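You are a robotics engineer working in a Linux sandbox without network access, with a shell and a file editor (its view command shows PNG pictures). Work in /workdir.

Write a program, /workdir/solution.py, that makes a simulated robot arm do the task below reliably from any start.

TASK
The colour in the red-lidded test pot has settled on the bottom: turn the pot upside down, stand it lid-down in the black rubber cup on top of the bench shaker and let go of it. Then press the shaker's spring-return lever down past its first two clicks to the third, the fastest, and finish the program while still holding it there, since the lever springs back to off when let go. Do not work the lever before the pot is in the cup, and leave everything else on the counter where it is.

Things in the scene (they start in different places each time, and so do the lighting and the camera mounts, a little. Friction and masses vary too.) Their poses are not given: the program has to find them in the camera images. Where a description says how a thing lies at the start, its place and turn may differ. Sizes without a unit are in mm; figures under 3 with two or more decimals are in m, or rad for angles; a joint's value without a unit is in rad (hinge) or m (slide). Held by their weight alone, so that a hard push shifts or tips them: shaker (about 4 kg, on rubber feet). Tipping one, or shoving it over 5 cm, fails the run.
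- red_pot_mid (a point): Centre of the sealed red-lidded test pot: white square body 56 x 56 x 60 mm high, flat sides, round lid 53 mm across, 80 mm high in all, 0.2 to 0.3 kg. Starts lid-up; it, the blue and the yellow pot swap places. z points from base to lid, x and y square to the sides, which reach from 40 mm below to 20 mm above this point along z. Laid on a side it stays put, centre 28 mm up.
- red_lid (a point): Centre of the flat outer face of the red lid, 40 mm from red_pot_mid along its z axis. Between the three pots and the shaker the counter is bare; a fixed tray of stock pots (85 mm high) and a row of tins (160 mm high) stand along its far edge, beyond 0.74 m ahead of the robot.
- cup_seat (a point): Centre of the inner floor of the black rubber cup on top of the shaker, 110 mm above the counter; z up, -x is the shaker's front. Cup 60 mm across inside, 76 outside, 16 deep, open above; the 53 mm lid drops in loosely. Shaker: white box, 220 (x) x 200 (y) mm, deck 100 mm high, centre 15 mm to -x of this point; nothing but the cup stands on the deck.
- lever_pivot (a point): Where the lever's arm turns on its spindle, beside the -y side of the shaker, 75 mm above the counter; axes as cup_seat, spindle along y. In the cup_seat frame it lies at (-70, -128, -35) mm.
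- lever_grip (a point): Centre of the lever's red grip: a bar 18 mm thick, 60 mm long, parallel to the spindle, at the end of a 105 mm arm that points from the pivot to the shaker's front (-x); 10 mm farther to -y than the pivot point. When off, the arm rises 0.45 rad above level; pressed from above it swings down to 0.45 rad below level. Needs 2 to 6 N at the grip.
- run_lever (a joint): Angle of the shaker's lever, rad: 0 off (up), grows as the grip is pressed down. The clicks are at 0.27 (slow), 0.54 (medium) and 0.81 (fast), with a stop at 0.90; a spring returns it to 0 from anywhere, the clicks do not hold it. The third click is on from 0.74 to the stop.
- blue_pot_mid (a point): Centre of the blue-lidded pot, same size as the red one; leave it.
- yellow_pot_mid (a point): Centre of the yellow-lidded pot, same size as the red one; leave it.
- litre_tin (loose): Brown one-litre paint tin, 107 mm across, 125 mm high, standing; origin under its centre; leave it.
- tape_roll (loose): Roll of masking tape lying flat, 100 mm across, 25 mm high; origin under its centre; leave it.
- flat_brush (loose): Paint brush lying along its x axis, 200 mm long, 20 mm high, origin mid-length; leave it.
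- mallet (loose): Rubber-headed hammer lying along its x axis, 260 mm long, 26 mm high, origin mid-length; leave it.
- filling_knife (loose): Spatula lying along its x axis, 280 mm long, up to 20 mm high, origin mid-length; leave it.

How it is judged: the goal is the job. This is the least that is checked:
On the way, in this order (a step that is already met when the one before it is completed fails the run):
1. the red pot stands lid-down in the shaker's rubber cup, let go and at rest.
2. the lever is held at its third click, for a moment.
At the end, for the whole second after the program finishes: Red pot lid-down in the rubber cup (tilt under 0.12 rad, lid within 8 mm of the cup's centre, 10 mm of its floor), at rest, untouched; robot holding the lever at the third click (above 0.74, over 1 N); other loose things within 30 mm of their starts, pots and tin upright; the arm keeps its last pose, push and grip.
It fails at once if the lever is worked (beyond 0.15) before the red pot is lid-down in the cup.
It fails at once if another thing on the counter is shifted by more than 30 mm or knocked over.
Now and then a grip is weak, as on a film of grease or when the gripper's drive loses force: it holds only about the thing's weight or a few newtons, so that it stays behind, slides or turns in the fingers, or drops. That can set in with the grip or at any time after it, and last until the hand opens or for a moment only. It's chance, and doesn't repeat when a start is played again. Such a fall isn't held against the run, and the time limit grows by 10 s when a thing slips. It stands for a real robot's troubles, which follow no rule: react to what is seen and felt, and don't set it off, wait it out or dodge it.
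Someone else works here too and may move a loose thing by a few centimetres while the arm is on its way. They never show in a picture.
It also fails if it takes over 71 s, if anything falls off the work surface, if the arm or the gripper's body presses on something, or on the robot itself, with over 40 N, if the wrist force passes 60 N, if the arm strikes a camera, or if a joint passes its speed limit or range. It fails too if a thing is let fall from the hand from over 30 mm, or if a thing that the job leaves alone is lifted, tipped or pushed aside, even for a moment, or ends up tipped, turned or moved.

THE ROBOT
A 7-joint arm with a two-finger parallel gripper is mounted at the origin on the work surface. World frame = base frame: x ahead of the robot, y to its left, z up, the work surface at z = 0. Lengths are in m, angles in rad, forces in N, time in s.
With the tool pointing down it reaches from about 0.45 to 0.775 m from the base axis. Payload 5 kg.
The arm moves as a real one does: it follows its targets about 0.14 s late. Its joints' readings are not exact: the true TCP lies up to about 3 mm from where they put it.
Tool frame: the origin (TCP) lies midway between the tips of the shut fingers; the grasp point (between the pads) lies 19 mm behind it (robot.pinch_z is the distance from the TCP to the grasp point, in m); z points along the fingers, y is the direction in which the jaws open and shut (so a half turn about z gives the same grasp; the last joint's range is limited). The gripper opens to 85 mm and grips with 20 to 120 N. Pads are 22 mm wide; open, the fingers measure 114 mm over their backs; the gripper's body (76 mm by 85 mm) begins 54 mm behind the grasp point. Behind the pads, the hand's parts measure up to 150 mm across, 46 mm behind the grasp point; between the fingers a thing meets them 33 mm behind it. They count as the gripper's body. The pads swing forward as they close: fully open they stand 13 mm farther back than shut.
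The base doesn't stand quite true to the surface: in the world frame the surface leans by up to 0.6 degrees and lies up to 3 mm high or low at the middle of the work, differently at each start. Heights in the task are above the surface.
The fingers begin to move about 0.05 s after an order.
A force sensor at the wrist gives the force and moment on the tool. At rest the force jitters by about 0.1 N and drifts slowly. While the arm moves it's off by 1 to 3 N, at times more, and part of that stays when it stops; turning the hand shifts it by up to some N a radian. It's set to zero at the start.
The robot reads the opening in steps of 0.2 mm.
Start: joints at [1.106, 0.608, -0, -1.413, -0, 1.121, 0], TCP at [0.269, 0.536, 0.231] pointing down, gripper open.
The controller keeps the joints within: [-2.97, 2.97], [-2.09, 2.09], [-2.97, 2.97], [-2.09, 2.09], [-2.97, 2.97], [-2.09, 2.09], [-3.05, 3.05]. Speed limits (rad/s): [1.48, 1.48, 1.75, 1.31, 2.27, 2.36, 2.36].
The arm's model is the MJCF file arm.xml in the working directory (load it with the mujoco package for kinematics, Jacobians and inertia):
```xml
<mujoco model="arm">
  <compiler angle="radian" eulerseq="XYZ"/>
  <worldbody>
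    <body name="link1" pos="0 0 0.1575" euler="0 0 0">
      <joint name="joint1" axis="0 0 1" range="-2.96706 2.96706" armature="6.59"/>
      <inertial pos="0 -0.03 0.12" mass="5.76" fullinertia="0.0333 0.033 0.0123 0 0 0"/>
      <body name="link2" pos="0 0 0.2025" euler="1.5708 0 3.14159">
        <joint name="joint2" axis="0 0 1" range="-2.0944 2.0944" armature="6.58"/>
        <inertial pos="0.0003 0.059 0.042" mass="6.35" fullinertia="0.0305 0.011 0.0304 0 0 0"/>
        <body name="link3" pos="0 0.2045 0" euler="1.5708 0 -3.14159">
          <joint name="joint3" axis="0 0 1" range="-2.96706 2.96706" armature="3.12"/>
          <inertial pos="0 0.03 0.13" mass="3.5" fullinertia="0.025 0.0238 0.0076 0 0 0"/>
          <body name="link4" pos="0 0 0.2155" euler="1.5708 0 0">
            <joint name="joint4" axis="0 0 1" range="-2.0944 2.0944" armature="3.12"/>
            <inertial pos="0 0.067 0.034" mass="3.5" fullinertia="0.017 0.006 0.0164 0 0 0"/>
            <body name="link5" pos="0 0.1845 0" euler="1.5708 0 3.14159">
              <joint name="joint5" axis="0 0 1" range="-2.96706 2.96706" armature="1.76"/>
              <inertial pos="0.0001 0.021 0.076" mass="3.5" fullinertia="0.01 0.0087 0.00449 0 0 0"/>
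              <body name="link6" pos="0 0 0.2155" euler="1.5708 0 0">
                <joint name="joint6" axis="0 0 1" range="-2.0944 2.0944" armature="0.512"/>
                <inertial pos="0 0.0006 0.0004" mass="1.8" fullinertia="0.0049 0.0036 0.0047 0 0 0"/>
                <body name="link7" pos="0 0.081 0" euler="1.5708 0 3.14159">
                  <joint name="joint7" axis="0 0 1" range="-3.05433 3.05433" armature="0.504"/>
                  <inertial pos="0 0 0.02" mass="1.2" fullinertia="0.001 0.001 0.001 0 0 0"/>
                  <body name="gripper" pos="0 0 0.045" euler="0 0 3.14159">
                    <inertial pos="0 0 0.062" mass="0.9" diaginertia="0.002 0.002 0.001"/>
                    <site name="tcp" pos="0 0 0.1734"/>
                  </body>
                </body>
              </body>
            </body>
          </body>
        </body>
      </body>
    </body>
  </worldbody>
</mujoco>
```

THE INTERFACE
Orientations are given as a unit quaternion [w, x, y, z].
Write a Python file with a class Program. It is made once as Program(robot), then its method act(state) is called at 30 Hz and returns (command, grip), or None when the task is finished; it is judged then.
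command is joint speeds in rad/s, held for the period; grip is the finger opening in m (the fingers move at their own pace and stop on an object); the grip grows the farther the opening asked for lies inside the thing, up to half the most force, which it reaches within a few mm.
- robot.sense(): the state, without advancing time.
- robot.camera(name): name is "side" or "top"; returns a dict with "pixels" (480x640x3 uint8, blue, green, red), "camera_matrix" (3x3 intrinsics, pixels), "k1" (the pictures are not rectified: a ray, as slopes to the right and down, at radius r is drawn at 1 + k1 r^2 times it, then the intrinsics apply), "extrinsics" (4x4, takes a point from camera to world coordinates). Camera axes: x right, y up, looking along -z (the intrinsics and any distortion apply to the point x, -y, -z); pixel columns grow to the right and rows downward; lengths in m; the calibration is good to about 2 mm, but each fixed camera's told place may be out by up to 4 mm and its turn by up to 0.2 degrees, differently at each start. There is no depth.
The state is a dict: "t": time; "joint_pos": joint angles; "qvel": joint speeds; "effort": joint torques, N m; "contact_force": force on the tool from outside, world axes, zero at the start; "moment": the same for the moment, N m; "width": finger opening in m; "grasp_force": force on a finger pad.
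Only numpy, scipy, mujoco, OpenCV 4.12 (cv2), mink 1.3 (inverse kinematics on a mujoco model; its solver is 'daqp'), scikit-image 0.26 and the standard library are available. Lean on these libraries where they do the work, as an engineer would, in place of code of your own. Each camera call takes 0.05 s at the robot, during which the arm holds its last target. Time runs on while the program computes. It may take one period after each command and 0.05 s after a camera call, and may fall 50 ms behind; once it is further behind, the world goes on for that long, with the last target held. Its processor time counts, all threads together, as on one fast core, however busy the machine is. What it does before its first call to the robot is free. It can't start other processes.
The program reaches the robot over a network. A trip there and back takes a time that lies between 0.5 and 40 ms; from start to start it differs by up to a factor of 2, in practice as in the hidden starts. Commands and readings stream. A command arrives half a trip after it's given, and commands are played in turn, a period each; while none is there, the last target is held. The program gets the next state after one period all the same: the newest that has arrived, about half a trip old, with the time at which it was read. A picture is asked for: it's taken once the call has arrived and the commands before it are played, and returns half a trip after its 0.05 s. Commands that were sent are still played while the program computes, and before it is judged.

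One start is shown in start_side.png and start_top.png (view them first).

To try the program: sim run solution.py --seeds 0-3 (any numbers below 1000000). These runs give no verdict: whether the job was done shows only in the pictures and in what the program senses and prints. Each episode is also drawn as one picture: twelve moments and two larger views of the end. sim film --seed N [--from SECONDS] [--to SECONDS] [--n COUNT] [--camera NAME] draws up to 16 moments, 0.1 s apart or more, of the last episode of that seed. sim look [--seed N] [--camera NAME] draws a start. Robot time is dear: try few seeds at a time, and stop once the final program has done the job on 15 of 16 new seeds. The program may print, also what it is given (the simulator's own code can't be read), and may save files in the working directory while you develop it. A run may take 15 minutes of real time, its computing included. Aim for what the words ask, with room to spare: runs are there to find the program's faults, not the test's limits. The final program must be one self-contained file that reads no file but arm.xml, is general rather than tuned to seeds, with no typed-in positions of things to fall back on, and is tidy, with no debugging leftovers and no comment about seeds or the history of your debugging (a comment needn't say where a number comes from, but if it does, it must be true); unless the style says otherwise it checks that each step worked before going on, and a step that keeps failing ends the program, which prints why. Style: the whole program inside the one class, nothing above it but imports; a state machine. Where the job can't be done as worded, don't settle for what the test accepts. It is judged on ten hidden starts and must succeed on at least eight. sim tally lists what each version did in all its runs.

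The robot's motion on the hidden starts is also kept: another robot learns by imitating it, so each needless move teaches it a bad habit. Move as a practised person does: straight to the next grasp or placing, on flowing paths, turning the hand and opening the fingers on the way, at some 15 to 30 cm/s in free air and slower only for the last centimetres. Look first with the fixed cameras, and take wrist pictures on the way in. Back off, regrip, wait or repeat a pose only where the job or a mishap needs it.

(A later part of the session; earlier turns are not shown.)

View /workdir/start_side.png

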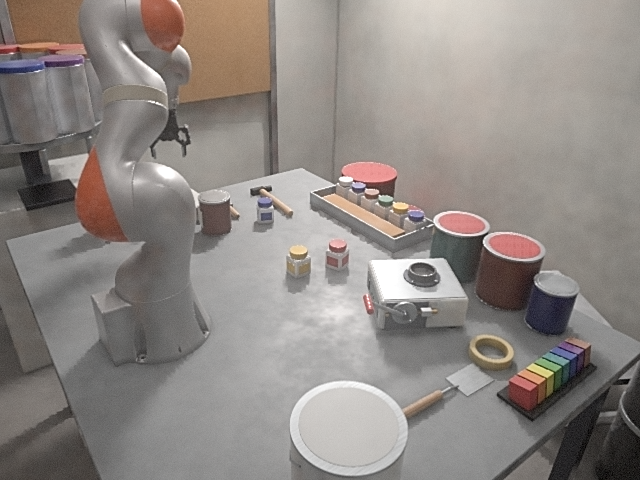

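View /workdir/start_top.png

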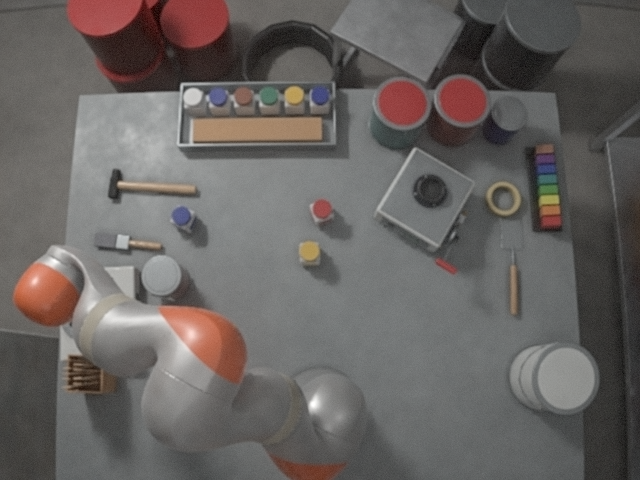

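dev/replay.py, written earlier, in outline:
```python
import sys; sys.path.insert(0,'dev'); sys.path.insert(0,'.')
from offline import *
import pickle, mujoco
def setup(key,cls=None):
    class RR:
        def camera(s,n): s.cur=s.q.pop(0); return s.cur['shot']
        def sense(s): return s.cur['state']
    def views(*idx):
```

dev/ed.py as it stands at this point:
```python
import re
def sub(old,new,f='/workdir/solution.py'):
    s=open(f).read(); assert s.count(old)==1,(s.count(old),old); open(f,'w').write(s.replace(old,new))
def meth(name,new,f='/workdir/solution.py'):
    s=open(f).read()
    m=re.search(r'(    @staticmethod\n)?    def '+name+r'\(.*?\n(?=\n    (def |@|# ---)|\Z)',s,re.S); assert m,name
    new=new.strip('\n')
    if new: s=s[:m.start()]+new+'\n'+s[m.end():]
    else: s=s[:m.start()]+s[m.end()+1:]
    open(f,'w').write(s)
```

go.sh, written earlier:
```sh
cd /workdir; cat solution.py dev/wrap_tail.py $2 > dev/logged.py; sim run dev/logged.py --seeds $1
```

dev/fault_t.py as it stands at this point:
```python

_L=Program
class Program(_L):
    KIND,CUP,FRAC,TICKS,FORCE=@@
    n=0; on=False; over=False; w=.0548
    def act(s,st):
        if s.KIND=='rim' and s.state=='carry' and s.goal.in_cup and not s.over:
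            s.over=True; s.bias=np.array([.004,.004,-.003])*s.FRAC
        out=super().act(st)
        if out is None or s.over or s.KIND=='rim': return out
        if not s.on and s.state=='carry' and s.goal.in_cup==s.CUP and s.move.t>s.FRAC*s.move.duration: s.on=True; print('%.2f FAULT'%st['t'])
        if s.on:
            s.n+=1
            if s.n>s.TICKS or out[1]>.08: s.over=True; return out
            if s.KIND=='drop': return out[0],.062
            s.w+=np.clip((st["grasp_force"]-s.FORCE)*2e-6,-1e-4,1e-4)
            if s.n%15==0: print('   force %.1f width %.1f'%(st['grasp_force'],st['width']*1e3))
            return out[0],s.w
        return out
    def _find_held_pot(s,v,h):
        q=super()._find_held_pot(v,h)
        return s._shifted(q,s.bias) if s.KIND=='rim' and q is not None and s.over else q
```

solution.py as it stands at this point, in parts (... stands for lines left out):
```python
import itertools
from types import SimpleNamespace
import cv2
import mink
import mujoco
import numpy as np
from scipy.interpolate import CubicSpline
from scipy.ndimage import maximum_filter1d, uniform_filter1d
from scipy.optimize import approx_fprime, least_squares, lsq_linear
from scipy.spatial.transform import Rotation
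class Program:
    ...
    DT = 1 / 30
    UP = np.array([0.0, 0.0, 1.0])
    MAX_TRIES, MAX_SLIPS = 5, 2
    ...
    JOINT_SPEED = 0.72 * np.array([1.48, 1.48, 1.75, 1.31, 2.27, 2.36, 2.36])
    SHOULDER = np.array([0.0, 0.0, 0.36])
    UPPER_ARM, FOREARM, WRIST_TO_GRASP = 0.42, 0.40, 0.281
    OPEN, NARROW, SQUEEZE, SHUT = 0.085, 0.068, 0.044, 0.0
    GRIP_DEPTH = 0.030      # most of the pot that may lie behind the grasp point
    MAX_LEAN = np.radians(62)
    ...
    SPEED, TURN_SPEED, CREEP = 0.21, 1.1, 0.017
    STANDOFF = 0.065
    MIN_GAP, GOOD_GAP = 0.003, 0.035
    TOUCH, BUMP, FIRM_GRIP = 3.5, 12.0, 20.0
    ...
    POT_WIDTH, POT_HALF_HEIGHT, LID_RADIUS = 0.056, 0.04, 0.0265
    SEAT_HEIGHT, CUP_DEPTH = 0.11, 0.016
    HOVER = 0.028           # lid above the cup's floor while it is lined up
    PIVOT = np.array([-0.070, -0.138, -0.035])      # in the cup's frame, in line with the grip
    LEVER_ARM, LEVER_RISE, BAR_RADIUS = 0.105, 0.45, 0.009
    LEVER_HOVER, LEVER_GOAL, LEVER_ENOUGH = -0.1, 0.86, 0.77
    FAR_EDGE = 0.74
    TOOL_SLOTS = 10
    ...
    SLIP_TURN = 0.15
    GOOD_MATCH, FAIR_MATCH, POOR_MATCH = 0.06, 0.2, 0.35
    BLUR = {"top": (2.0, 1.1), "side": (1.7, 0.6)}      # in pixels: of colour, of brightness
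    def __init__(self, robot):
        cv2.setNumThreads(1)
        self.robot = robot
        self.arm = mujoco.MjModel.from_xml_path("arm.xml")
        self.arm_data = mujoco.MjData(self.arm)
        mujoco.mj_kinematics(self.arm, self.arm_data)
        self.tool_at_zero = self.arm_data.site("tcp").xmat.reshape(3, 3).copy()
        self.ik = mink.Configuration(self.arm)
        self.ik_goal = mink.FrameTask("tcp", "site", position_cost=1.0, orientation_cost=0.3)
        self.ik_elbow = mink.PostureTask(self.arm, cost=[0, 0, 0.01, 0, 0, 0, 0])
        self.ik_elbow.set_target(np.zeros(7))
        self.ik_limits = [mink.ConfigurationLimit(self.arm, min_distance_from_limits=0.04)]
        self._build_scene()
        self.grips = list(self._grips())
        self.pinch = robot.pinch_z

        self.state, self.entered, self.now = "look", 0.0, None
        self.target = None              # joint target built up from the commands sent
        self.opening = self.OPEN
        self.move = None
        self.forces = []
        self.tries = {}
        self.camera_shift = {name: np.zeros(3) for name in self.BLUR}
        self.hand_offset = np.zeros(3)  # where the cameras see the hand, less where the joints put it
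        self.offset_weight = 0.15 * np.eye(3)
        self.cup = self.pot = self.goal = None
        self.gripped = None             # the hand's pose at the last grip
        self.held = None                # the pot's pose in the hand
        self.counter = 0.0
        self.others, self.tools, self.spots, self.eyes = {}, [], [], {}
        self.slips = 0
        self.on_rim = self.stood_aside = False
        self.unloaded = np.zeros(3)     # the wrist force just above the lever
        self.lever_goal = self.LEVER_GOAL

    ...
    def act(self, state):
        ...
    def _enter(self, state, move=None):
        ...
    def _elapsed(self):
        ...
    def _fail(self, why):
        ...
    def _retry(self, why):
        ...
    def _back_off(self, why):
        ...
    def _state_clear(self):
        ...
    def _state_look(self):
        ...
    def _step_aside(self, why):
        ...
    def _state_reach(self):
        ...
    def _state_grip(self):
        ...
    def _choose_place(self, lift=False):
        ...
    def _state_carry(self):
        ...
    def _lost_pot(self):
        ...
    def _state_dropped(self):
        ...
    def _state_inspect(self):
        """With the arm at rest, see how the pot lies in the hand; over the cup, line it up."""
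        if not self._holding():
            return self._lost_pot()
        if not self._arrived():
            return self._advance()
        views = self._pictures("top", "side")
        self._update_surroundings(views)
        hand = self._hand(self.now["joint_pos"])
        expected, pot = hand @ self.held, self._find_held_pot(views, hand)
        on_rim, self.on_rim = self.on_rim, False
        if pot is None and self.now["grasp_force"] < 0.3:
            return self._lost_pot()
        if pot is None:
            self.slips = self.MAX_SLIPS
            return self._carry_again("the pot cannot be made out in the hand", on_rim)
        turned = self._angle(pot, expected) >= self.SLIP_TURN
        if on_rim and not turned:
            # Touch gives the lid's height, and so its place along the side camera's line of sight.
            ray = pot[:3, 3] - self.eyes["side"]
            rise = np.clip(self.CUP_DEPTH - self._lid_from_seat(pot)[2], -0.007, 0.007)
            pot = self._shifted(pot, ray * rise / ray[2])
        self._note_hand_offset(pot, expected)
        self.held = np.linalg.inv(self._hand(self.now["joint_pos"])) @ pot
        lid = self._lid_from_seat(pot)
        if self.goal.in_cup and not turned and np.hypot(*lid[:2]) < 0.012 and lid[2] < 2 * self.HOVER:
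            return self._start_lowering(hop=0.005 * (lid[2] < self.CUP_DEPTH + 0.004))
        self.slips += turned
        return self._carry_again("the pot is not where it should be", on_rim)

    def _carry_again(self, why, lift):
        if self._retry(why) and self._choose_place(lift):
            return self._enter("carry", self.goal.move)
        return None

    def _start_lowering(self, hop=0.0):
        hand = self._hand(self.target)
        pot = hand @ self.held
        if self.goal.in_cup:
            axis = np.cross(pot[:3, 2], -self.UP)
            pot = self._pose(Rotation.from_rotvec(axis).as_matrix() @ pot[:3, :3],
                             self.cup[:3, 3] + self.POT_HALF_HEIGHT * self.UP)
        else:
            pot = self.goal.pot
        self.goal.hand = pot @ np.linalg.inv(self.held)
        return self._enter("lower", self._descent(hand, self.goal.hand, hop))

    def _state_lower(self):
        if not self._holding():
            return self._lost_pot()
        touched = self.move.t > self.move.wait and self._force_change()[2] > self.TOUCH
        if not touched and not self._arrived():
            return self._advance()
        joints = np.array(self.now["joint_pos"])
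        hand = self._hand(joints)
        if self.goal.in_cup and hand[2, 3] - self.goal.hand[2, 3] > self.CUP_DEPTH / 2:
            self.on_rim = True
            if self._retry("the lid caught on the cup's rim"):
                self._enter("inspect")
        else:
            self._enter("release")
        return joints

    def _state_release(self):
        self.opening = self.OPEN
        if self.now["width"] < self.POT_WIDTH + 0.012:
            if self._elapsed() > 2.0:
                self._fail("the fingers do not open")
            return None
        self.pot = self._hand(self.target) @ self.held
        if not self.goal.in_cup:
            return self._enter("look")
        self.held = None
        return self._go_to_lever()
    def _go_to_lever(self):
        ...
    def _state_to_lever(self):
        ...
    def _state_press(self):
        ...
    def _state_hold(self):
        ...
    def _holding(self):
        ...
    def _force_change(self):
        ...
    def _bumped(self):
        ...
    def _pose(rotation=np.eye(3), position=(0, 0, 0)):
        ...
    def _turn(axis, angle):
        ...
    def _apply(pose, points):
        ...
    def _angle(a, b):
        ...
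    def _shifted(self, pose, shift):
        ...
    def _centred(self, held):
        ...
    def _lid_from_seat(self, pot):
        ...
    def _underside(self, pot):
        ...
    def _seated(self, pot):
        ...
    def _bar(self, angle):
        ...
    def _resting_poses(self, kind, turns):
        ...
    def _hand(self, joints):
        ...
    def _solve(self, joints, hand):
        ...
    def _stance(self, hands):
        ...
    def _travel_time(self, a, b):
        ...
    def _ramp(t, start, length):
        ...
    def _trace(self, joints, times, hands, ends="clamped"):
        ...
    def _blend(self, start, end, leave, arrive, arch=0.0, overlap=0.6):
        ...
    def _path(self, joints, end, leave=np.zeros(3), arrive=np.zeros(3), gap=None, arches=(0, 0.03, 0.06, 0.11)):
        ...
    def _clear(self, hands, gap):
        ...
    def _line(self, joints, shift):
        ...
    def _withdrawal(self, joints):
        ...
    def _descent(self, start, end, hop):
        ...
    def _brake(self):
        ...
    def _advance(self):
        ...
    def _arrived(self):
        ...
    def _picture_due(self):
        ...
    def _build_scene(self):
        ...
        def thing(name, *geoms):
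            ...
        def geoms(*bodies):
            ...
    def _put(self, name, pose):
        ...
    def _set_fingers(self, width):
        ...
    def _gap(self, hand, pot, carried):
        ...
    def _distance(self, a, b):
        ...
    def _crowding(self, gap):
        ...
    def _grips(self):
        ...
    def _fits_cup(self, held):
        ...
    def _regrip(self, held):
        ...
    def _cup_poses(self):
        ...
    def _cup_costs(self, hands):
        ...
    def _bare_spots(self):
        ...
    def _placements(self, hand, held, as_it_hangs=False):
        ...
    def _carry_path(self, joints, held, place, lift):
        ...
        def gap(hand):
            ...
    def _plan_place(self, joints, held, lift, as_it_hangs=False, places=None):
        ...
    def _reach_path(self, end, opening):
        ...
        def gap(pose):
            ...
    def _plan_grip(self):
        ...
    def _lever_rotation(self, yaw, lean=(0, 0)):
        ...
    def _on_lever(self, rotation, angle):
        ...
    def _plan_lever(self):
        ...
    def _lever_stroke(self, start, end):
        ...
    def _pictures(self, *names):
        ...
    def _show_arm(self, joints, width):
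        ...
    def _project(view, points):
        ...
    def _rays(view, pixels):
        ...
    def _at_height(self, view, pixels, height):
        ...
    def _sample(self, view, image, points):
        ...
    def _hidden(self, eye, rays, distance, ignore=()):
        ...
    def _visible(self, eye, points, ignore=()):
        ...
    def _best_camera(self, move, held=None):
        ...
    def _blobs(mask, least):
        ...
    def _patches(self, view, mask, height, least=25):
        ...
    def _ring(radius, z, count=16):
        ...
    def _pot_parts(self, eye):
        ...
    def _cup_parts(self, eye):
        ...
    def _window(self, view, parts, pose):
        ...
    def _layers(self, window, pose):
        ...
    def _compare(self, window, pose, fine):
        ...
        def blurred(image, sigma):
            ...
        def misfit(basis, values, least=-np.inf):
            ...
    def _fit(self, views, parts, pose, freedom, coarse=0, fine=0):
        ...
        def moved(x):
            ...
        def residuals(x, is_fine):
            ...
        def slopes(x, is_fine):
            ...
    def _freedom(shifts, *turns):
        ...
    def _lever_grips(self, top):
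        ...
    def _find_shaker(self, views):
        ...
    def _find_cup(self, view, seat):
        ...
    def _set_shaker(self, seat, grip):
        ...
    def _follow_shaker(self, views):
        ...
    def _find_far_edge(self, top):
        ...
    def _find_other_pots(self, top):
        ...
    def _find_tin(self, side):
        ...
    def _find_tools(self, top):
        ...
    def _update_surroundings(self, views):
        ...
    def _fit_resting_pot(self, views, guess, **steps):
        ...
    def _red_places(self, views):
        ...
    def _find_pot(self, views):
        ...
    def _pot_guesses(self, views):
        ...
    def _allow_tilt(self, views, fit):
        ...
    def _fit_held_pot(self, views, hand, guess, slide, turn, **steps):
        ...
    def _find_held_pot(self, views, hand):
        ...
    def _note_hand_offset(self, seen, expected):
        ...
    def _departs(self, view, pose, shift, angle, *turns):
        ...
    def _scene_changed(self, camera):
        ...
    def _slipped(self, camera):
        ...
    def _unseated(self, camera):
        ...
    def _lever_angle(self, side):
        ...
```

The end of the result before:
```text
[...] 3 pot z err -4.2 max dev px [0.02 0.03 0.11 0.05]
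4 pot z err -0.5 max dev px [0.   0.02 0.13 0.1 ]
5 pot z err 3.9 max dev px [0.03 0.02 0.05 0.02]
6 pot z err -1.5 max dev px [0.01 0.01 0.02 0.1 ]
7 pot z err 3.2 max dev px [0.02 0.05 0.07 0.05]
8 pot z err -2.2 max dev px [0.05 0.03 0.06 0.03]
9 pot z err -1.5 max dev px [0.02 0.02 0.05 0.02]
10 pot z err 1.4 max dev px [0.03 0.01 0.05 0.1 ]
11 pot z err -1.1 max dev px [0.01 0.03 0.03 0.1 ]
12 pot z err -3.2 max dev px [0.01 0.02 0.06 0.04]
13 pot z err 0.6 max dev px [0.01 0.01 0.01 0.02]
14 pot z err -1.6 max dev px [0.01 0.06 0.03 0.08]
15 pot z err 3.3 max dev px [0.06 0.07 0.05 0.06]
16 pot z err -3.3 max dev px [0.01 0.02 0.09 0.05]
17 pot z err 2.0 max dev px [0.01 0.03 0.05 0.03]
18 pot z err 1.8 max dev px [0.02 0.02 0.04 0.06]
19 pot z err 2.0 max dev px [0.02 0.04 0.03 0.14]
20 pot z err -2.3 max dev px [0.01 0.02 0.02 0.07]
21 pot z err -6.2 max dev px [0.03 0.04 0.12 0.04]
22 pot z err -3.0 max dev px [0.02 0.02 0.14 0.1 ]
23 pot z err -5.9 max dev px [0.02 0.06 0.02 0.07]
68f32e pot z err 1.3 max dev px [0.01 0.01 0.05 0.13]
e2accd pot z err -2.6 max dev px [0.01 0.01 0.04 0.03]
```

```bash
cd /workdir && OMP_NUM_THREADS=1 python - <<'E'
import sys; sys.path.insert(0,'dev')
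from replay import *
import glob,os
for fn in sorted(glob.glob('data/run_*'),key=os.path.getmtime)[-20:]:
    key=fn[9:15]; L=pickle.load(open(fn,'rb')); T=L['ticks']
    class RR: pinch_z=.0187
    p=solution.Program(RR())
    for i in range(1,len(T)-3):
        if T[i]['phase']=='lower' and T[i+1]['phase']!='lower':
            x=[x for x in L['pics'] if x['state']['t']<T[i]['t']][-1]
            if x['phase']!='inspect': continue
            p.hand_offset=np.zeros(3); h=p._hand(T[i]['joint_pos']); lid=(h@x['held'])@[0,0,.04,1]; tcp=h[:3,3]+.0187*h[:3,2]
            out=''
            for j in (0,1):
                F=np.array(T[i+j]['contact_force'])-np.mean([t['contact_force'] for t in T[i-11:i-8]],0); M=np.array(T[i+j]['moment'])-np.mean([t['moment'] for t in T[i-11:i-8]],0)
                for ref in (tcp,tcp-.1734*h[:3,2]):
                    m=M+np.cross(ref-lid[:3],F); out+=' r%s'%(np.array([-m[1],m[0]])/F[2]*1e3).round(0)
                out+=' F%s |'%F.round(1)
            print(key,'%.1f'%T[i]['t'],T[i+1]['phase'][:4],out)
E
```

```text
1c1250 15.2 rele  r[ -93. -132.] r[-38. -39.] F[ 2.2  4.1 14.3] | r[ -97. -129.] r[-40. -36.] F[ 3.   6.3 22. ] |
239697 18.4 rele  r[-100. -192.] r[ -45. -119.] F[0.2 1.1 3.9] | r[-103. -134.] r[-36. -51.] F[-0.7  2.9 15.6] |
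5e2d3b 14.4 rele  r[ -64. -117.] r[ -9. -45.] F[ 0.7  4.2 14.9] | r[ -71. -106.] r[ -8. -34.] F[-0.3  6.5 23.1] |
d60dbc 15.2 rele  r[ -91. -110.] r[-34.  -4.] F[ 2.2  2.8 16.5] | r[ -93. -114.] r[-30. -10.] F[ 1.9  4.6 24.5] |
e11c59 17.0 rele  r[-36. -79.] r[  7. -24.] F[-2.2  5.4 18.6] | r[-44. -79.] r[  5. -24.] F[-4.8  8.8 30.3] |
5f8883 19.9 rele  r[ -51. -123.] r[-30. -46.] F[ 1.   4.  11.8] | r[ -61. -109.] r[-28. -28.] F[-0.1  6.9 22.7] |
693405 15.0 rele  r[ -40. -142.] r[  0. -12.] F[-0.4  1.1 14.2] | r[ -45. -135.] r[ -3. -14.] F[-1.3  3.8 23. ] |
cfc184 17.2 rele  r[ -38. -181.] r[ -4. -58.] F[0.1 0.5 3.8] | r[ -44. -161.] r[ -8. -48.] F[ 0.2  3.8 15.7] |
f9b251 15.1 rele  r[ -77. -118.] r[-21.  -8.] F[ 0.5 -0.4 11.9] | r[ -87. -110.] r[-28.  -8.] F[ 0.3  0.6 19.1] |
2b0bc3 28.9 insp  r[ -88. -116.] r[-39. -30.] F[0.7 1.1 6.9] | r[ -81. -114.] r[-21. -25.] F[ 0.2  1.5 10.9] |
2b0bc3 31.0 rele  r[ -58. -122.] r[ -2. -48.] F[ 0.5  3.1 11.6] | r[ -70. -105.] r[ -7. -39.] F[-0.3  7.6 22.5] |
2a699e 13.9 insp  r[ -48. -158.] r[-17. -58.] F[0.6 3.4 9.2] | r[ -53. -148.] r[-21. -47.] F[ 0.8  6.6 18.1] |
2a699e 14.1 insp  r[ -67. -178.] r[-21. -70.] F[-0.5  1.7  5.6] | r[ -73. -193.] r[-33. -87.] F[-0.2  1.4  4.5] |
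2a699e 14.4 insp  r[ -63. -180.] r[-27. -62.] F[0.  0.8 3.9] | r[ -68. -198.] r[-32. -82.] F[0.  0.7 3.1] |
2a699e 16.4 rele  r[ -29. -160.] r[ 11. -51.] F[-0.3  3.3 11.7] | r[ -32. -152.] r[  8. -43.] F[-0.7  5.7 20.4] |
78cced 23.6 rele  r[-71.  98.] r[-36.  14.] F[ 3.7 -3.2 17.4] | r[-75.  99.] r[-35.  15.] F[ 4.3 -4.6 25.2] |
a98b00 13.9 rele  r[ -77. -124.] r[-18. -48.] F[0.2 1.7 7.1] | r[ -87. -122.] r[-23. -48.] F[-0.1  1.8  7. ] |
aecc0c 28.6 rele  r[ -36. -151.] r[  1. -71.] F[-0.3  2.3  7.4] | r[ -46. -138.] r[-12. -50.] F[-0.3  4.6 18.3] |
066899 13.3 insp  r[ -59. -118.] r[  6. -30.] F[-0.4  1.7 11.1] | r[-64. -97.] r[  5. -16.] F[-1.3  4.5 22.2] |
066899 14.3 insp  r[-79. -95.] r[-15.   5.] F[-0.2  0.5  9.8] | r[-73. -88.] r[-8.  9.] F[-0.5  1.6 19.3] |
066899 15.4 insp  r[ -72. -112.] r[-3. -9.] F[-0.2  1.   8.6] | r[ -71. -104.] r[-4. -4.] F[-0.1  1.8 13.7] |
066899 17.5 rele  r[ -73. -173.] r[ -9. -95.] F[0.1 1.6 4.7] | r[ -66. -113.] r[  4. -27.] F[-0.7  5.5 21. ] |
a5e2c3 18.7 rele  r[ -62. -107.] r[ -3. -34.] F[ 0.4  4.5 16.8] | r[ -66. -110.] r[ -5. -36.] F[ 0.   6.4 24.5] |
41b3a1 27.6 rele  r[-74. -62.] r[-27. -36.] F[0.3 0.8 3.6] | r[-77. -49.] r[-34. -26.] F[ 2.   4.3 17.7] |
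355bad 16.9 rele  r[ -80. -141.] r[-20. -47.] F[ 1.3  3.7 12.7] | r[ -83. -138.] r[-17. -43.] F[ 0.9  5.7 19.8] |
68f32e 14.8 insp  r[ -53. -121.] r[-17. -58.] F[ 2.4  4.1 11.8] | r[-75. -98.] r[-17. -28.] F[ 0.6  6.7 23.2] |
68f32e 15.7 insp  r[-483. -719.] r[-103.  -95.] F[ -9.3 -15.    3.6] | r[-371. -533.] r[-73. -77.] F[ -9.  -13.3   4.7] |
68f32e 17.1 insp  r[ -44. -115.] r[ 17. -34.] F[-0.1  2.5 12.3] | r[-60. -88.] r[  1. -15.] F[-0.1  6.5 24. ] |
68f32e 18.0 insp  r[-234. -517.] r[-38. -70.] F[ -5.4 -13.7   4.9] | r[-249. -554.] r[-48. -85.] F[ -5.9 -15.4   5.2] |
e2accd 16.5 insp  r[ -47. -104.] r[ 17. -20.] F[-0.1  1.8  9.8] | r[-49. -96.] r[ 17. -12.] F[-0.5  3.1 16.9] |
e2accd 18.6 insp  r[-106. -167.] r[-24. -54.] F[-1.5 -0.5  9.2] | r[-112. -176.] r[-27. -52.] F[-2.1 -1.5 10.7] |
e2accd 19.2 insp  r[ -4. 287.] r[10. 94.] F[ 2.1 13.2  5.4] | r[ 16. 332.] r[ 0. 81.] F[ 4.  18.5  6.3] |
e2accd 19.8 insp  r[ 32. -73.] r[  4. -42.] F[2.9 2.5 4. ] | r[  43. -111.] r[-18. -47.] F[4.  1.4 3.9] |
```

```bash
cd /workdir/dev && cat > e14.py <<'E'
from ed import *
meth('_state_lower','''
    def _state_lower(self):
        if not self._holding():
            return self._lost_pot()
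        change, joints = self._force_change(), np.array(self.now["joint_pos"])
        hand, sideways = self._hand(joints), change * [1, 1, 0]
        if self.move.wait and np.linalg.norm(sideways) > max(2 * self.TOUCH, abs(change[2])):
            # The hop met the cup's wall, so the lid is inside: ease off the wall and go on down.
            self.goal.inside = True
            shift = 0.003 * sideways / np.linalg.norm(sideways) - self.CUP_DEPTH * self.UP
            return self._enter("lower", self._descent(hand, self._shifted(hand, shift), 0.0))
        touched = self.move.t > self.move.wait and change[2] > self.TOUCH
        if not touched and not self._arrived():
            return self._advance()
        if self.goal.in_cup and not self.goal.inside and hand[2, 3] - self.goal.hand[2, 3] > self.CUP_DEPTH / 2:
            self.on_rim, self.catches = True, self.catches + 1
            if self._retry("the lid caught on the cup's rim"):
                self._enter("inspect")
        else:
            self._enter("release")
        return joints
''')
sub('''        self.goal.hand = pot @ np.linalg.inv(self.held)
''','''        self.goal.hand, self.goal.inside = pot @ np.linalg.inv(self.held), False
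''')
sub('''            # Touch gives the lid's height, and so its place along the side camera's line of sight.
            ray = pot[:3, 3] - self.eyes["side"]
            rise = np.clip(self.CUP_DEPTH - self._lid_from_seat(pot)[2], -0.007, 0.007)
            pot = self._shifted(pot, ray * rise / ray[2])
''','''            pot = self._felt_on_rim(pot)
''')
sub('''    def _carry_again(self''','''    def _felt_on_rim(self, pot):
        """Correct the seen pose of a pot that rests on the rim.

        Touch gives the lid's height, and so its place along the side camera's line of sight.
        If that was no help, each further try takes the pot to be a little off in a new direction.
        """
        ray = pot[:3, 3] - self.eyes["side"]
        rise = np.clip(self.CUP_DEPTH - self._lid_from_seat(pot)[2], -0.007, 0.007)
        across = np.cross(ray, self.UP) / np.linalg.norm(ray[:2])
        nudge = self._turn(self.UP, self.SEARCH_TURNS[self.catches - 2]) @ across * 0.0045 * (self.catches > 1)
        return self._shifted(pot, ray * rise / ray[2] + nudge)

    def _carry_again(self''')
sub('''        self.slips = 0
        self.on_rim''','''        self.slips = self.catches = 0
        self.on_rim''')
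sub('''self._turn(self.UP, self.SEARCH_TURNS[self.catches - 2]) @ across * 0.0045 * (self.catches > 1)''','''0.005 * (self.catches > 1) * self._turn(self.UP, (self.catches - 2) * 2 * np.pi / 3) @ across''')
E
python e14.py; cd ..; sed -i 's/s.bias=np.array(\[.004,.004,-.003\])\*s.FRAC/s.bias=np.array(s.FRAC)*1e-3/' dev/fault_t.py; awk 'length>120' solution.py; sed -n '/def _state_inspect/,/def _felt/p' solution.py; source dev/f.sh; bash dev/go.sh 105,108,109 | grep -vE "  fit (reach|carry)|grip>carry|reach>grip|carry>lower|release>look|carry>inspect|to_lever>press|press>hold|hold>done|printed|run$"
```

```text
    def _state_inspect(self):
        """With the arm at rest, see how the pot lies in the hand; over the cup, line it up."""
        if not self._holding():
            return self._lost_pot()
        if not self._arrived():
            return self._advance()
        views = self._pictures("top", "side")
        self._update_surroundings(views)
        hand = self._hand(self.now["joint_pos"])
        expected, pot = hand @ self.held, self._find_held_pot(views, hand)
        on_rim, self.on_rim = self.on_rim, False
        if pot is None and self.now["grasp_force"] < 0.3:
            return self._lost_pot()
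        if pot is None:
            self.slips = self.MAX_SLIPS
            return self._carry_again("the pot cannot be made out in the hand", on_rim)
        turned = self._angle(pot, expected) >= self.SLIP_TURN
        if on_rim and not turned:
            pot = self._felt_on_rim(pot)
        self._note_hand_offset(pot, expected)
        self.held = np.linalg.inv(self._hand(self.now["joint_pos"])) @ pot
        lid = self._lid_from_seat(pot)
        if self.goal.in_cup and not turned and np.hypot(*lid[:2]) < 0.012 and lid[2] < 2 * self.HOVER:
            return self._start_lowering(hop=0.005 * (lid[2] < self.CUP_DEPTH + 0.004))
        self.slips += turned
        return self._carry_again("the pot is not where it should be", on_rim)

    def _felt_on_rim(self, pot):
seed 105: ran (22.95 s, 2.49 s of it while the program computed)
  peaks (forces smoothed over 0.04 s; joint_speed as a share of its limit): {'wrist_N': 20.82, 'joint_speed': 0.71}; upsets: ['red_pot was moved 29 mm at 1.4 s']
     0.00 look>reach cpu 0.37 pot [0.441 0.313 0.037] zz 1.00 off [0. 0. 0.]
    1.8 s: something was moved
     1.74 reach>clear cpu 0.03 
     2.27 clear>look cpu 0.00 
     2.30 look>reach cpu 0.18 pot [0.462 0.332 0.037] zz 1.00 off [0. 0. 0.]
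     6.22 lower>release cpu 0.00 height 14.2 dF [-1.9  1.6  9.5]
     6.46 look>reach cpu 1.86 pot [0.626 0.266 0.025] zz 0.00 off [0. 0. 0.]
        fit inspect ['top', 'side'] d= [ 9.6 11.8 -5. ] ang 0.009 mis 0.050 cams 2
        fit inspect ['top', 'side'] d= [ 0.2  0.3 -0. ] ang 0.000 mis 0.058 cams 2
    12.9 s: the pot is not where it should be
    12.78 inspect>carry cpu 0.10 
        fit inspect ['top', 'side'] d= [ 1.   0.8 -0.8] ang 0.003 mis 0.055 cams 2
        fit inspect ['top', 'side'] d= [ 0.2  0.2 -0.1] ang 0.000 mis 0.056 cams 2
    14.06 inspect>lower cpu 0.08 
    15.2 s: the lid caught on the cup's rim
    15.17 lower>inspect cpu 0.00 height 13.4 dF [ 0.2  3.4 12.7]
        fit inspect ['top', 'side'] d= [-0.4 -0.6  0. ] ang 0.016 mis 0.043 cams 2
        fit inspect ['top', 'side'] d= [0.1 0.2 0.2] ang 0.000 mis 0.045 cams 2
    15.20 inspect>lower cpu 0.10 
    17.22 lower>release cpu 0.00 height 0.7 dF [-0.1  4.2 16. ]
    17.42 release>to_lever cpu 0.02 
        fit to_lever ['side'] d= [-0.1  0.6  0.7] ang 0.028 mis 0.022 cams 1
    Done: the pot is in the cup and the lever is held at 0.87 rad with 13.8 N.
    log ef1b05
seed 108: ran (22.53 s, 1.07 s of it while the program computed)
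  peaks (forces smoothed over 0.04 s; joint_speed as a share of its limit): {'wrist_N': 21.3, 'joint_speed': 0.72}; upsets: ['red_pot was moved 27 mm at 1.9 s']
     0.00 look>reach cpu 0.45 pot [0.544 0.144 0.043] zz 1.00 off [0. 0. 0.]
    2.3 s: something was moved
     2.28 reach>clear cpu 0.03 
     2.81 clear>look cpu 0.00 
     2.84 look>reach cpu 0.29 pot [0.529 0.123 0.043] zz 1.00 off [0. 0. 0.]
     7.60 lower>release cpu 0.00 height 3.5 dF [-0.9 -3.1 12.5]
     7.83 look>reach cpu 0.17 pot [0.542 0.074 0.032] zz -0.00 off [ 1.  -0.7 -2.6]
        fit inspect ['top', 'side'] d= [ 1.9 -0.  -1.3] ang 0.002 mis 0.032 cams 2
        fit inspect ['top', 'side'] d= [0. 0. 0.] ang 0.000 mis 0.033 cams 2
    13.47 inspect>lower cpu 0.12 
    14.6 s: the lid caught on the cup's rim
    14.57 lower>inspect cpu 0.00 height 13.6 dF [1.  1.2 6.8]
        fit inspect ['top', 'side'] d= [-0.2 -0.7 -0.1] ang 0.010 mis 0.035 cams 2
        fit inspect ['top', 'side'] d= [0.2 0.2 0.1] ang 0.000 mis 0.037 cams 2
    14.61 inspect>lower cpu 0.10 
    16.60 lower>release cpu 0.00 height 1.7 dF [ 0.3 -0.2 13.2]
    16.80 release>to_lever cpu 0.02 
        fit to_lever ['side'] d= [-0.2 -0.5 -1.1] ang 0.031 mis 0.014 cams 1
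    Done: the pot is in the cup and the lever is held at 0.83 rad with 4.4 N.
    log 68f32e
seed 109: ran (21.28 s, 0.82 s of it while the program computed)
  peaks (forces smoothed over 0.04 s; joint_speed as a share of its limit): {'wrist_N': 18.78, 'joint_speed': 0.73}
     0.00 look>reach cpu 0.54 pot [0.519 0.008 0.04 ] zz 1.00 off [0. 0. 0.]
     7.70 lower>release cpu 0.00 height -1.7 dF [-0.1 -0.4  3.6]
     7.93 look>reach cpu 0.17 pot [0.499 0.128 0.028] zz 0.00 off [-1.6 -4.3 -5. ]
        fit inspect ['top', 'side'] d= [-0.3 -2.  -0.9] ang 0.010 mis 0.029 cams 2
        fit inspect ['top', 'side'] d= [-0.1 -0.2 -0.1] ang 0.001 mis 0.027 cams 2
    13.71 inspect>lower cpu 0.12 
    15.62 lower>release cpu 0.00 height 0.3 dF [ 1.7  3.4 12.5]
    15.82 release>to_lever cpu 0.02 
        fit to_lever ['side'] d= [ 0.2 -0.1  0.2] ang 0.017 mis 0.005 cams 1
    Done: the pot is in the cup and the lever is held at 0.83 rad with 4.3 N.
    log e2accd
seed 105 drawn, picture: /workdir/pics/film_64_105.png
seed 108 drawn, picture: /workdir/pics/film_64_108.png
seed 109 drawn, picture: /workdir/pics/film_64_109.png
```

```bash
cd /workdir && OMP_NUM_THREADS=1 python - <<'E'
import sys; sys.path.insert(0,'dev')
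from replay import *
rows=[]
for key in ('ef1b05','68f32e','2b0bc3'):
    L,p,views=setup(key); P=L['pics']
    print(key,{k:(v*1e3).round(1) for k,v in p.camera_shift.items()})
    i=[i for i,x in enumerate(P) if x['phase']=='inspect' and x['name']=='top'][-2]
    V=views(i,i+1); p.held=P[i]['held']; h=p._hand(P[i+1]['state']['joint_pos']); q=p._find_held_pot(V,h)
    print(p._lid_from_seat(q)*1e3, [ (q[:3,3]-v.eye)/np.linalg.norm(q[:3,3]-v.eye) for v in V])
    T=[]
    for v,x in zip(V,P[i:i+2]):
        im=crop(p,v,x,q,half=30,z=6); c=np.round(p._project(v,q[:3,3])).astype(int)-30
        for s,_ in p._cup_parts(None)[1::2]:
            u=(p._project(v,p.cup[:3,3]+s)-c+.5)*6+[360,0]; cv2.polylines(im,[cv2.convexHull(u.astype(np.int32))],True,(255,0,255),1)
        T.append(im)
    rows.append(np.hstack(T))
cv2.imwrite('dev/m.png',np.vstack(rows))
E
```

View /workdir/dev/m.png

```text
ef1b05 {'top': array([-0.1, -1.2,  0.1]), 'side': array([0.1, 1.2, 1.7])}
[ 1.139  1.028 27.06 ] [array([ 0.311, -0.078, -0.947]), array([ 0.622,  0.647, -0.441])]
68f32e {'top': array([2. , 2.3, 0.2]), 'side': array([-2. , -2.3, -5.2])}
[ 1.885  0.078 26.77 ] [array([ 0.267, -0.157, -0.951]), array([ 0.641,  0.613, -0.461])]
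2b0bc3 {'top': array([ 0.2, -3.4,  0.6]), 'side': array([-0.2,  3.4,  3.6])}
[ 0.863  3.607 26.231] [array([ 0.273, -0.15 , -0.95 ]), array([ 0.64 ,  0.605, -0.474])]
```

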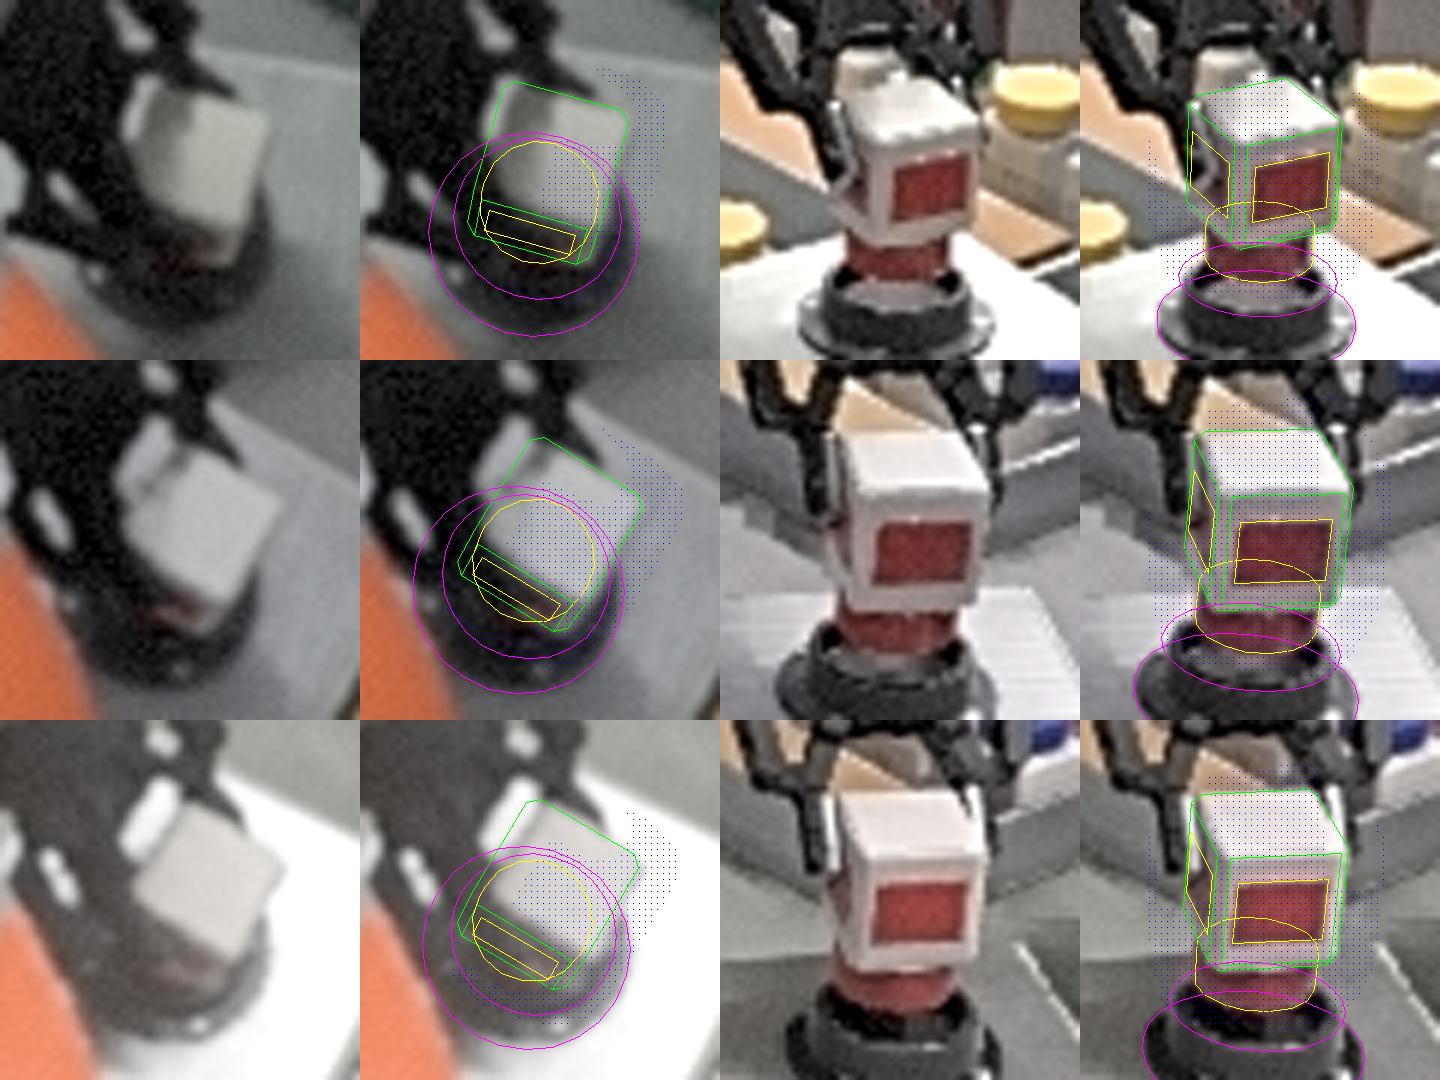

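```bash
cd /workdir && OMP_NUM_THREADS=1 python - <<'E'
import sys; sys.path.insert(0,'dev')
from replay import *
import glob,os
for fn in sorted(glob.glob('data/run_*'),key=os.path.getmtime)[-29:]:
    key=fn[9:15]; L,p,views=setup(key); T=L['ticks']; P=L['pics']
    for i in range(1,len(T)-3):
        if T[i]['phase']=='lower' and T[i+1]['phase']!='lower':
            k=[k for k,x in enumerate(P) if x['state']['t']<T[i]['t']][-1]
            if P[k]['phase']!='inspect': continue
            V=views(k-1,k); p.held=P[k]['held']; h=p._hand(P[k]['state']['joint_pos']); q=p._find_held_pot(V,h)
            if q is None: continue
            f=p._fit_held_pot(V,h,q,.005,.1,fine=6)
            tilt=solution.Rotation.from_matrix(f.pose[:3,:3]@q[:3,:3].T).as_rotvec()@h[:3,1]*np.sign(h[0,1])
            held=np.linalg.inv(h)@q
            # last tick before force rises
            j=i
            while T[j]['contact_force'][2]-T[i-10]['contact_force'][2]>1.5 and j>i-5: j-=1
            e=(p._hand(T[j]['joint_pos'])-p._hand(T[j]['target']))[:3,3]*1e3
            print(key,'%.1f'%T[i]['t'],T[i+1]['phase'][:4],'lid',(p._lid_from_seat(p._hand(T[j]['joint_pos'])@held)*1e3).round(1),'servo',e.round(1),'tilt %.3f'%tilt,'axis',q[:2,2].round(3),'dlid',((p._lid_from_seat(f.pose)-p._lid_from_seat(q))*1e3).round(1))
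E
```

```text
d662c2 14.4 rele lid [-1.9 -1.2  1.5] servo [0.  0.1 2.7] tilt -0.015 axis [-0.001 -0.001] dlid [-0.2 -0.5 -0.3]
9e22cd 15.3 rele lid [-0.8 -1.9  0.9] servo [0.  0.1 2.7] tilt 0.007 axis [0.    0.001] dlid [0.2 0.4 0. ]
e57ab2 16.8 rele lid [-2.  -1.7 -0.3] servo [0.  0.1 2.7] tilt 0.006 axis [0.    0.001] dlid [0.2 0.3 0.1]
82d1d8 14.2 rele lid [-1.8 -1.8  0.2] servo [0.  0.  2.7] tilt 0.017 axis [0.    0.001] dlid [0.6 1.  0.1]
922385 15.3 rele lid [-1.7 -2.5  1.5] servo [-0.   0.1  2.7] tilt 0.010 axis [-0.     0.001] dlid [0.2 0.6 0. ]
1c1250 15.2 rele lid [-0.1 -0.1  1. ] servo [0.  0.  2.7] tilt 0.009 axis [0.    0.001] dlid [0.3 0.5 0.1]
239697 18.4 rele lid [-2.5 -2.3 -9.5] servo [-0.   0.1  2.3] tilt -0.008 axis [-0.  0.] dlid [-0.4 -0.5 -0. ]
5e2d3b 14.4 rele lid [ 0.3  0.2 -0.3] servo [-0.   0.1  2.7] tilt -0.003 axis [-0.  0.] dlid [-0.1 -0.1 -0. ]
d60dbc 15.2 rele lid [-0.1  0.2  0.6] servo [0.  0.1 2.7] tilt -0.005 axis [-0.  0.] dlid [-0.1 -0.2 -0. ]
e11c59 17.0 rele lid [0.1 0.  2.2] servo [-0.   0.1  2.7] tilt 0.001 axis [-0.  0.] dlid [0.  0.1 0. ]
5f8883 19.9 rele lid [-0.1  0.2  0.1] servo [-0.   0.   2.7] tilt 0.006 axis [-0.  0.] dlid [0.1 0.4 0.1]
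693405 15.0 rele lid [-0.4 -3.1  2.6] servo [0.  0.  2.7] tilt -0.000 axis [-0.018 -0.065] dlid [-0.4 -0.4  0.3]
cfc184 17.2 rele lid [0.  0.2 1.8] servo [0.  0.  2.7] tilt 0.018 axis [0.    0.002] dlid [0.3 1.  0.2]
f9b251 15.1 rele lid [ 2.3  1.9 -0.6] servo [-0.   0.   2.7] tilt -0.018 axis [-0.004 -0.006] dlid [-0.1 -0.4 -0.6]
2b0bc3 28.9 insp lid [-0.4  0.  13.5] servo [0.  0.  2.7] tilt 0.014 axis [0.    0.001] dlid [0.3 0.6 0.2]
2b0bc3 31.0 rele lid [ 5.2  5.3 -2.4] servo [-0.   0.1  2.7] tilt 0.031 axis [0.001 0.001] dlid [0.6 1.1 0.6]
2a699e 13.9 insp lid [-4.9 -4.8 16.6] servo [0.  0.  2.7] tilt 0.002 axis [-0.  0.] dlid [0.  0.1 0. ]
2a699e 14.1 insp lid [-4.9 -4.9 16.7] servo [0.  0.  2.7] tilt 0.004 axis [ 0. -0.] dlid [0.  0.2 0.1]
2a699e 14.4 insp lid [-5.  -5.  16.7] servo [0.  0.  2.7] tilt 0.004 axis [0. 0.] dlid [0.1 0.2 0. ]
2a699e 16.4 rele lid [-1.  -0.1  1.7] servo [0.  0.1 2.7] tilt 0.002 axis [0. 0.] dlid [0.1 0.2 0. ]
78cced 23.6 rele lid [0.1 0.  2. ] servo [ 0.  -0.   2.7] tilt 0.001 axis [-0. -0.] dlid [0.  0.1 0. ]
a98b00 13.9 rele lid [-0.1  0.2 -0.1] servo [-0.   0.1  2.7] tilt -0.005 axis [-0.  0.] dlid [-0.2 -0.3 -0. ]
aecc0c 28.6 rele lid [-0.1  0.1  1.5] servo [-0.   0.   2.7] tilt 0.017 axis [0.    0.002] dlid [0.3 0.9 0.1]
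066899 13.3 insp lid [ 4.8  4.9 17.2] servo [0.  0.  2.7] tilt 0.012 axis [0.    0.001] dlid [ 0.6  0.8 -0. ]
066899 14.3 insp lid [-1.3 -0.9 21. ] servo [0.6 0.6 2.6] tilt 0.011 axis [0.001 0.002] dlid [ 0.6  0.8 -0.2]
066899 15.4 insp lid [ 1.5  1.7 16.4] servo [-0.   0.1  2.6] tilt 0.006 axis [0.039 0.068] dlid [0.1 0.3 0.1]
066899 17.5 rele lid [-0.3  0.   2.1] servo [0.  0.  2.7] tilt 0.013 axis [0.001 0.002] dlid [0.4 0.6 0.1]
a5e2c3 18.7 rele lid [-0.   0.   1.5] servo [-0.   0.   2.7] tilt -0.010 axis [-0.001 -0.001] dlid [-0.2 -0.4 -0.1]
41b3a1 27.6 rele lid [ 2.3  1.9 -0.1] servo [-0.   0.   2.8] tilt -0.040 axis [-0.041 -0.041] dlid [-1.7 -1.5 -0.7]
355bad 16.9 rele lid [ 0.1  0.1 -0.9] servo [0.  0.  2.7] tilt 0.007 axis [-0.  0.] dlid [0.2 0.4 0. ]
e2accd 15.6 rele lid [0.  0.1 0.8] servo [0.  0.  2.7] tilt 0.009 axis [0.    0.001] dlid [0.4 0.6 0. ]
68f32e 14.6 insp lid [ 0.   0.1 14.1] servo [0.  0.1 2.7] tilt -0.003 axis [-0.  0.] dlid [-0.1 -0.1 -0. ]
68f32e 16.6 rele lid [ 4.1  4.  -0.8] servo [0.  0.1 2.7] tilt -0.009 axis [0. 0.] dlid [-0.4 -0.6  0. ]
ef1b05 15.2 insp lid [-0.   0.1 13.9] servo [-0.   0.   2.7] tilt -0.010 axis [-0. -0.] dlid [-0.2 -0.5 -0.1]
ef1b05 17.2 rele lid [ 3.4  3.6 -1.4] servo [-0.   0.1  2.7] tilt -0.015 axis [-0.    -0.001] dlid [-0.3 -0.8 -0.1]
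```

```bash
cd /workdir && OMP_NUM_THREADS=1 python - <<'E'
import sys; sys.path.insert(0,'dev')
from replay import *
import glob,os
for fn in sorted(glob.glob('data/run_*'),key=os.path.getmtime)[-29:]:
    key=fn[9:15]; L=pickle.load(open(fn,'rb')); P=L['pics']
    for i,x in enumerate(P):
        if x['phase']=='look' and x['name']=='top' and x['held'] is not None:
            print(key,'err',((P[i+2]['pot']-x['pot'])[:3,3]*1e3).round(1),'off',(P[i+2]['off']*1e3).round(1),'final',(P[-1]['off']*1e3).round(1)); break
L,p,views=setup('ef1b05')
for t,s,v,pose,f in L['fits']:
    if f and t<7 and f['mismatch']<.1 : print(round(t,1),s,pose[:3,3].round(3),'->',f['pose'][:3,3].round(3),f['pose'][:3,2].round(2),'mis %.3f'%(f['mismatch']),len(f['eyes']),round(f['in_view'],2))
print([ (x['phase'],None if x['held'] is None else x['held'][:3,3].round(3)) for x in L['pics']])
E
```

```text
d662c2 err [ 5.4  6.2 -9. ] off [ 4.1  1.4 -4.6] final [ 4.1  1.4 -4.6]
9e22cd err [-1.8  7.8 -9.5] off [ 0.7  4.6 -4.2] final [ 0.7  4.6 -4.2]
e57ab2 err [5.7 1.2 1.5] off [ 4.8 -0.3 -1.5] final [ 4.8 -0.3 -1.5]
82d1d8 err [-0.6 -1.8  2.3] off [-0.7 -1.   0.9] final [-0.7 -1.   0.9]
922385 err [-3.5  3.2 -3.5] off [-2.   1.2 -2.5] final [-2.   1.2 -2.5]
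1c1250 err [-0.1  2.9 -6. ] off [-0.4  0.4 -3.6] final [-0.4  0.4 -3.6]
239697 err [ 2.   3.4 -9.1] off [ 3.9 -0.9 -4.6] final [ 3.9 -0.9 -4.6]
5e2d3b err [-2.8  3.6 -3.4] off [-0.6  0.4 -3.6] final [-0.7  0.4 -3.1]
d60dbc err [ 0.2 -1.1 -0.7] off [-0.  -0.2 -0.8] final [-0.7 -0.4 -0.8]
e11c59 err [ 2.1 -6.2  0.1] off [ 0.7 -3.2 -2.9] final [ 0.9 -3.8 -2.2]
5f8883 err [ -9.8  33.9 -10.7] off [ 7.  -0.5  0. ] final [ 5.2  1.2 -2.2]
693405 err [ 0.2 -1.7 -7.9] off [-0.1  2.9 -4.5] final [-0.3  1.9 -3.5]
cfc184 err [-0.5 -0.9 -0.4] off [-2.7 -0.9 -0.3] final [-3.1 -1.6  0.4]
2b0bc3 err [-1.3 -0.3 -0.6] off [-1.  -0.5 -0.3] final [-0.7 -0.  -1.5]
2a699e err [-4.2  4.5 -8. ] off [ 0.6 -0.4 -6.7] final [ 1.5 -2.1 -7.5]
78cced err [ 2.1 -2.6 -6.6] off [ 0.5  1.8 -4.4] final [-0.2  1.6 -4.1]
a98b00 err [-3.8  8.2 -3.4] off [-1.8  3.6 -4.4] final [-1.5  4.2 -3.1]
aecc0c err [ 2.5 -0.9  0.7] off [1.6 0.8 1.8] final [1.5 0.5 1.5]
066899 err [ 1.5  4.6 -2.6] off [ 1.7  2.6 -1.6] final [1.5 3.  1.1]
a5e2c3 err [-0.2  3.4 -8.6] off [ 1.5 -2.2 -5.9] final [ 1.3 -3.1 -5.2]
41b3a1 err [ 3.4 13.8 -7.1] off [ 4.4  7.3 -6.9] final [ 2.5  0.8 -8.1]
e2accd err [ -1.2 -10.   -0.5] off [-1.6 -4.3 -5. ] final [-1.8 -4.5 -4.9]
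68f32e err [ 1.6 -3.5 -1.8] off [ 1.  -0.7 -2.6] final [ 1.7 -0.6 -3. ]
ef1b05 err [  5.6  13.8 -16.3] off [0. 0. 0.] final [0. 0. 0.]
0.1 look [ 0.615 -0.107  0.11 ] -> [ 0.614 -0.107  0.11 ] [0. 0. 1.] mis 0.000 1 1.0
0.1 look [ 0.611 -0.114  0.11 ] -> [ 0.611 -0.112  0.11 ] [0. 0. 1.] mis 0.000 1 1.0
0.1 look [0.448 0.317 0.039] -> [0.441 0.313 0.037] [0. 0. 1.] mis 0.022 2 2.0
0.1 look [0.448 0.317 0.039] -> [0.441 0.313 0.037] [0. 0. 1.] mis 0.022 2 2.0
0.1 look [0.448 0.317 0.039] -> [0.443 0.312 0.037] [0. 0. 1.] mis 0.083 2 2.0
0.1 look [0.441 0.313 0.037] -> [0.441 0.313 0.037] [0. 0. 1.] mis 0.023 2 2.0
1.8 reach [0.441 0.313 0.037] -> [0.452 0.313 0.048] [0. 0. 1.] mis 0.014 1 1.0
2.4 look [0.441 0.313 0.037] -> [0.462 0.331 0.037] [0. 0. 1.] mis 0.025 1 1.0
2.4 look [0.462 0.331 0.037] -> [0.462 0.332 0.037] [0. 0. 1.] mis 0.017 1 0.98
5.6 carry [0.614 0.255 0.062] -> [0.605 0.258 0.057] [-0.38  0.92  0.1 ] mis 0.098 1 0.74
6.6 look [0.62  0.252 0.042] -> [0.625 0.265 0.026] [-0.3   0.96  0.  ] mis 0.064 2 1.56
6.6 look [0.625 0.265 0.026] -> [0.626 0.266 0.025] [-0.28  0.96  0.  ] mis 0.067 2 1.41
6.6 look [0.63  0.257 0.027] -> [0.627 0.267 0.024] [-0.17  0.99  0.  ] mis 0.088 2 1.66
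6.6 look [0.63  0.257 0.027] -> [0.625 0.265 0.026] [-0.28  0.96  0.  ] mis 0.065 2 1.62
6.6 look [0.63  0.257 0.027] -> [0.625 0.265 0.026] [-0.29  0.96  0.  ] mis 0.064 2 1.61
6.6 look [0.625 0.265 0.026] -> [0.625 0.266 0.025] [-0.28  0.96  0.  ] mis 0.067 2 1.41
6.6 look [0.625 0.265 0.026] -> [0.626 0.266 0.025] [-0.28  0.96  0.  ] mis 0.067 2 1.42
6.6 look [0.627 0.267 0.024] -> [0.626 0.266 0.025] [-0.28  0.96  0.  ] mis 0.067 2 1.41
6.6 look [0.621 0.261 0.028] -> [0.626 0.266 0.025] [-0.28  0.96  0.  ] mis 0.067 2 1.43
6.6 look [0.62  0.261 0.028] -> [0.626 0.266 0.025] [-0.28  0.96  0.  ] mis 0.067 2 1.42
[('look', None), ('look', None), ('reach', None), ('look', None), ('look', None), ('grip', None), ('carry', array([-0.004, -0.   ,  0.017])), ('look', array([-0.004, -0.   ,  0.017])), ('look', array([-0.004, -0.   ,  0.017])), ('grip', None), ('inspect', array([-0.008,  0.   ,  0.018])), ('inspect', array([-0.008,  0.   ,  0.018])), ('inspect', array([-0.022, -0.006,  0.012])), ('inspect', array([-0.022, -0.006,  0.012])), ('inspect', array([-0.024, -0.007,  0.011])), ('inspect', array([-0.024, -0.007,  0.011])), ('to_lever', None), ('hold', None)]
```

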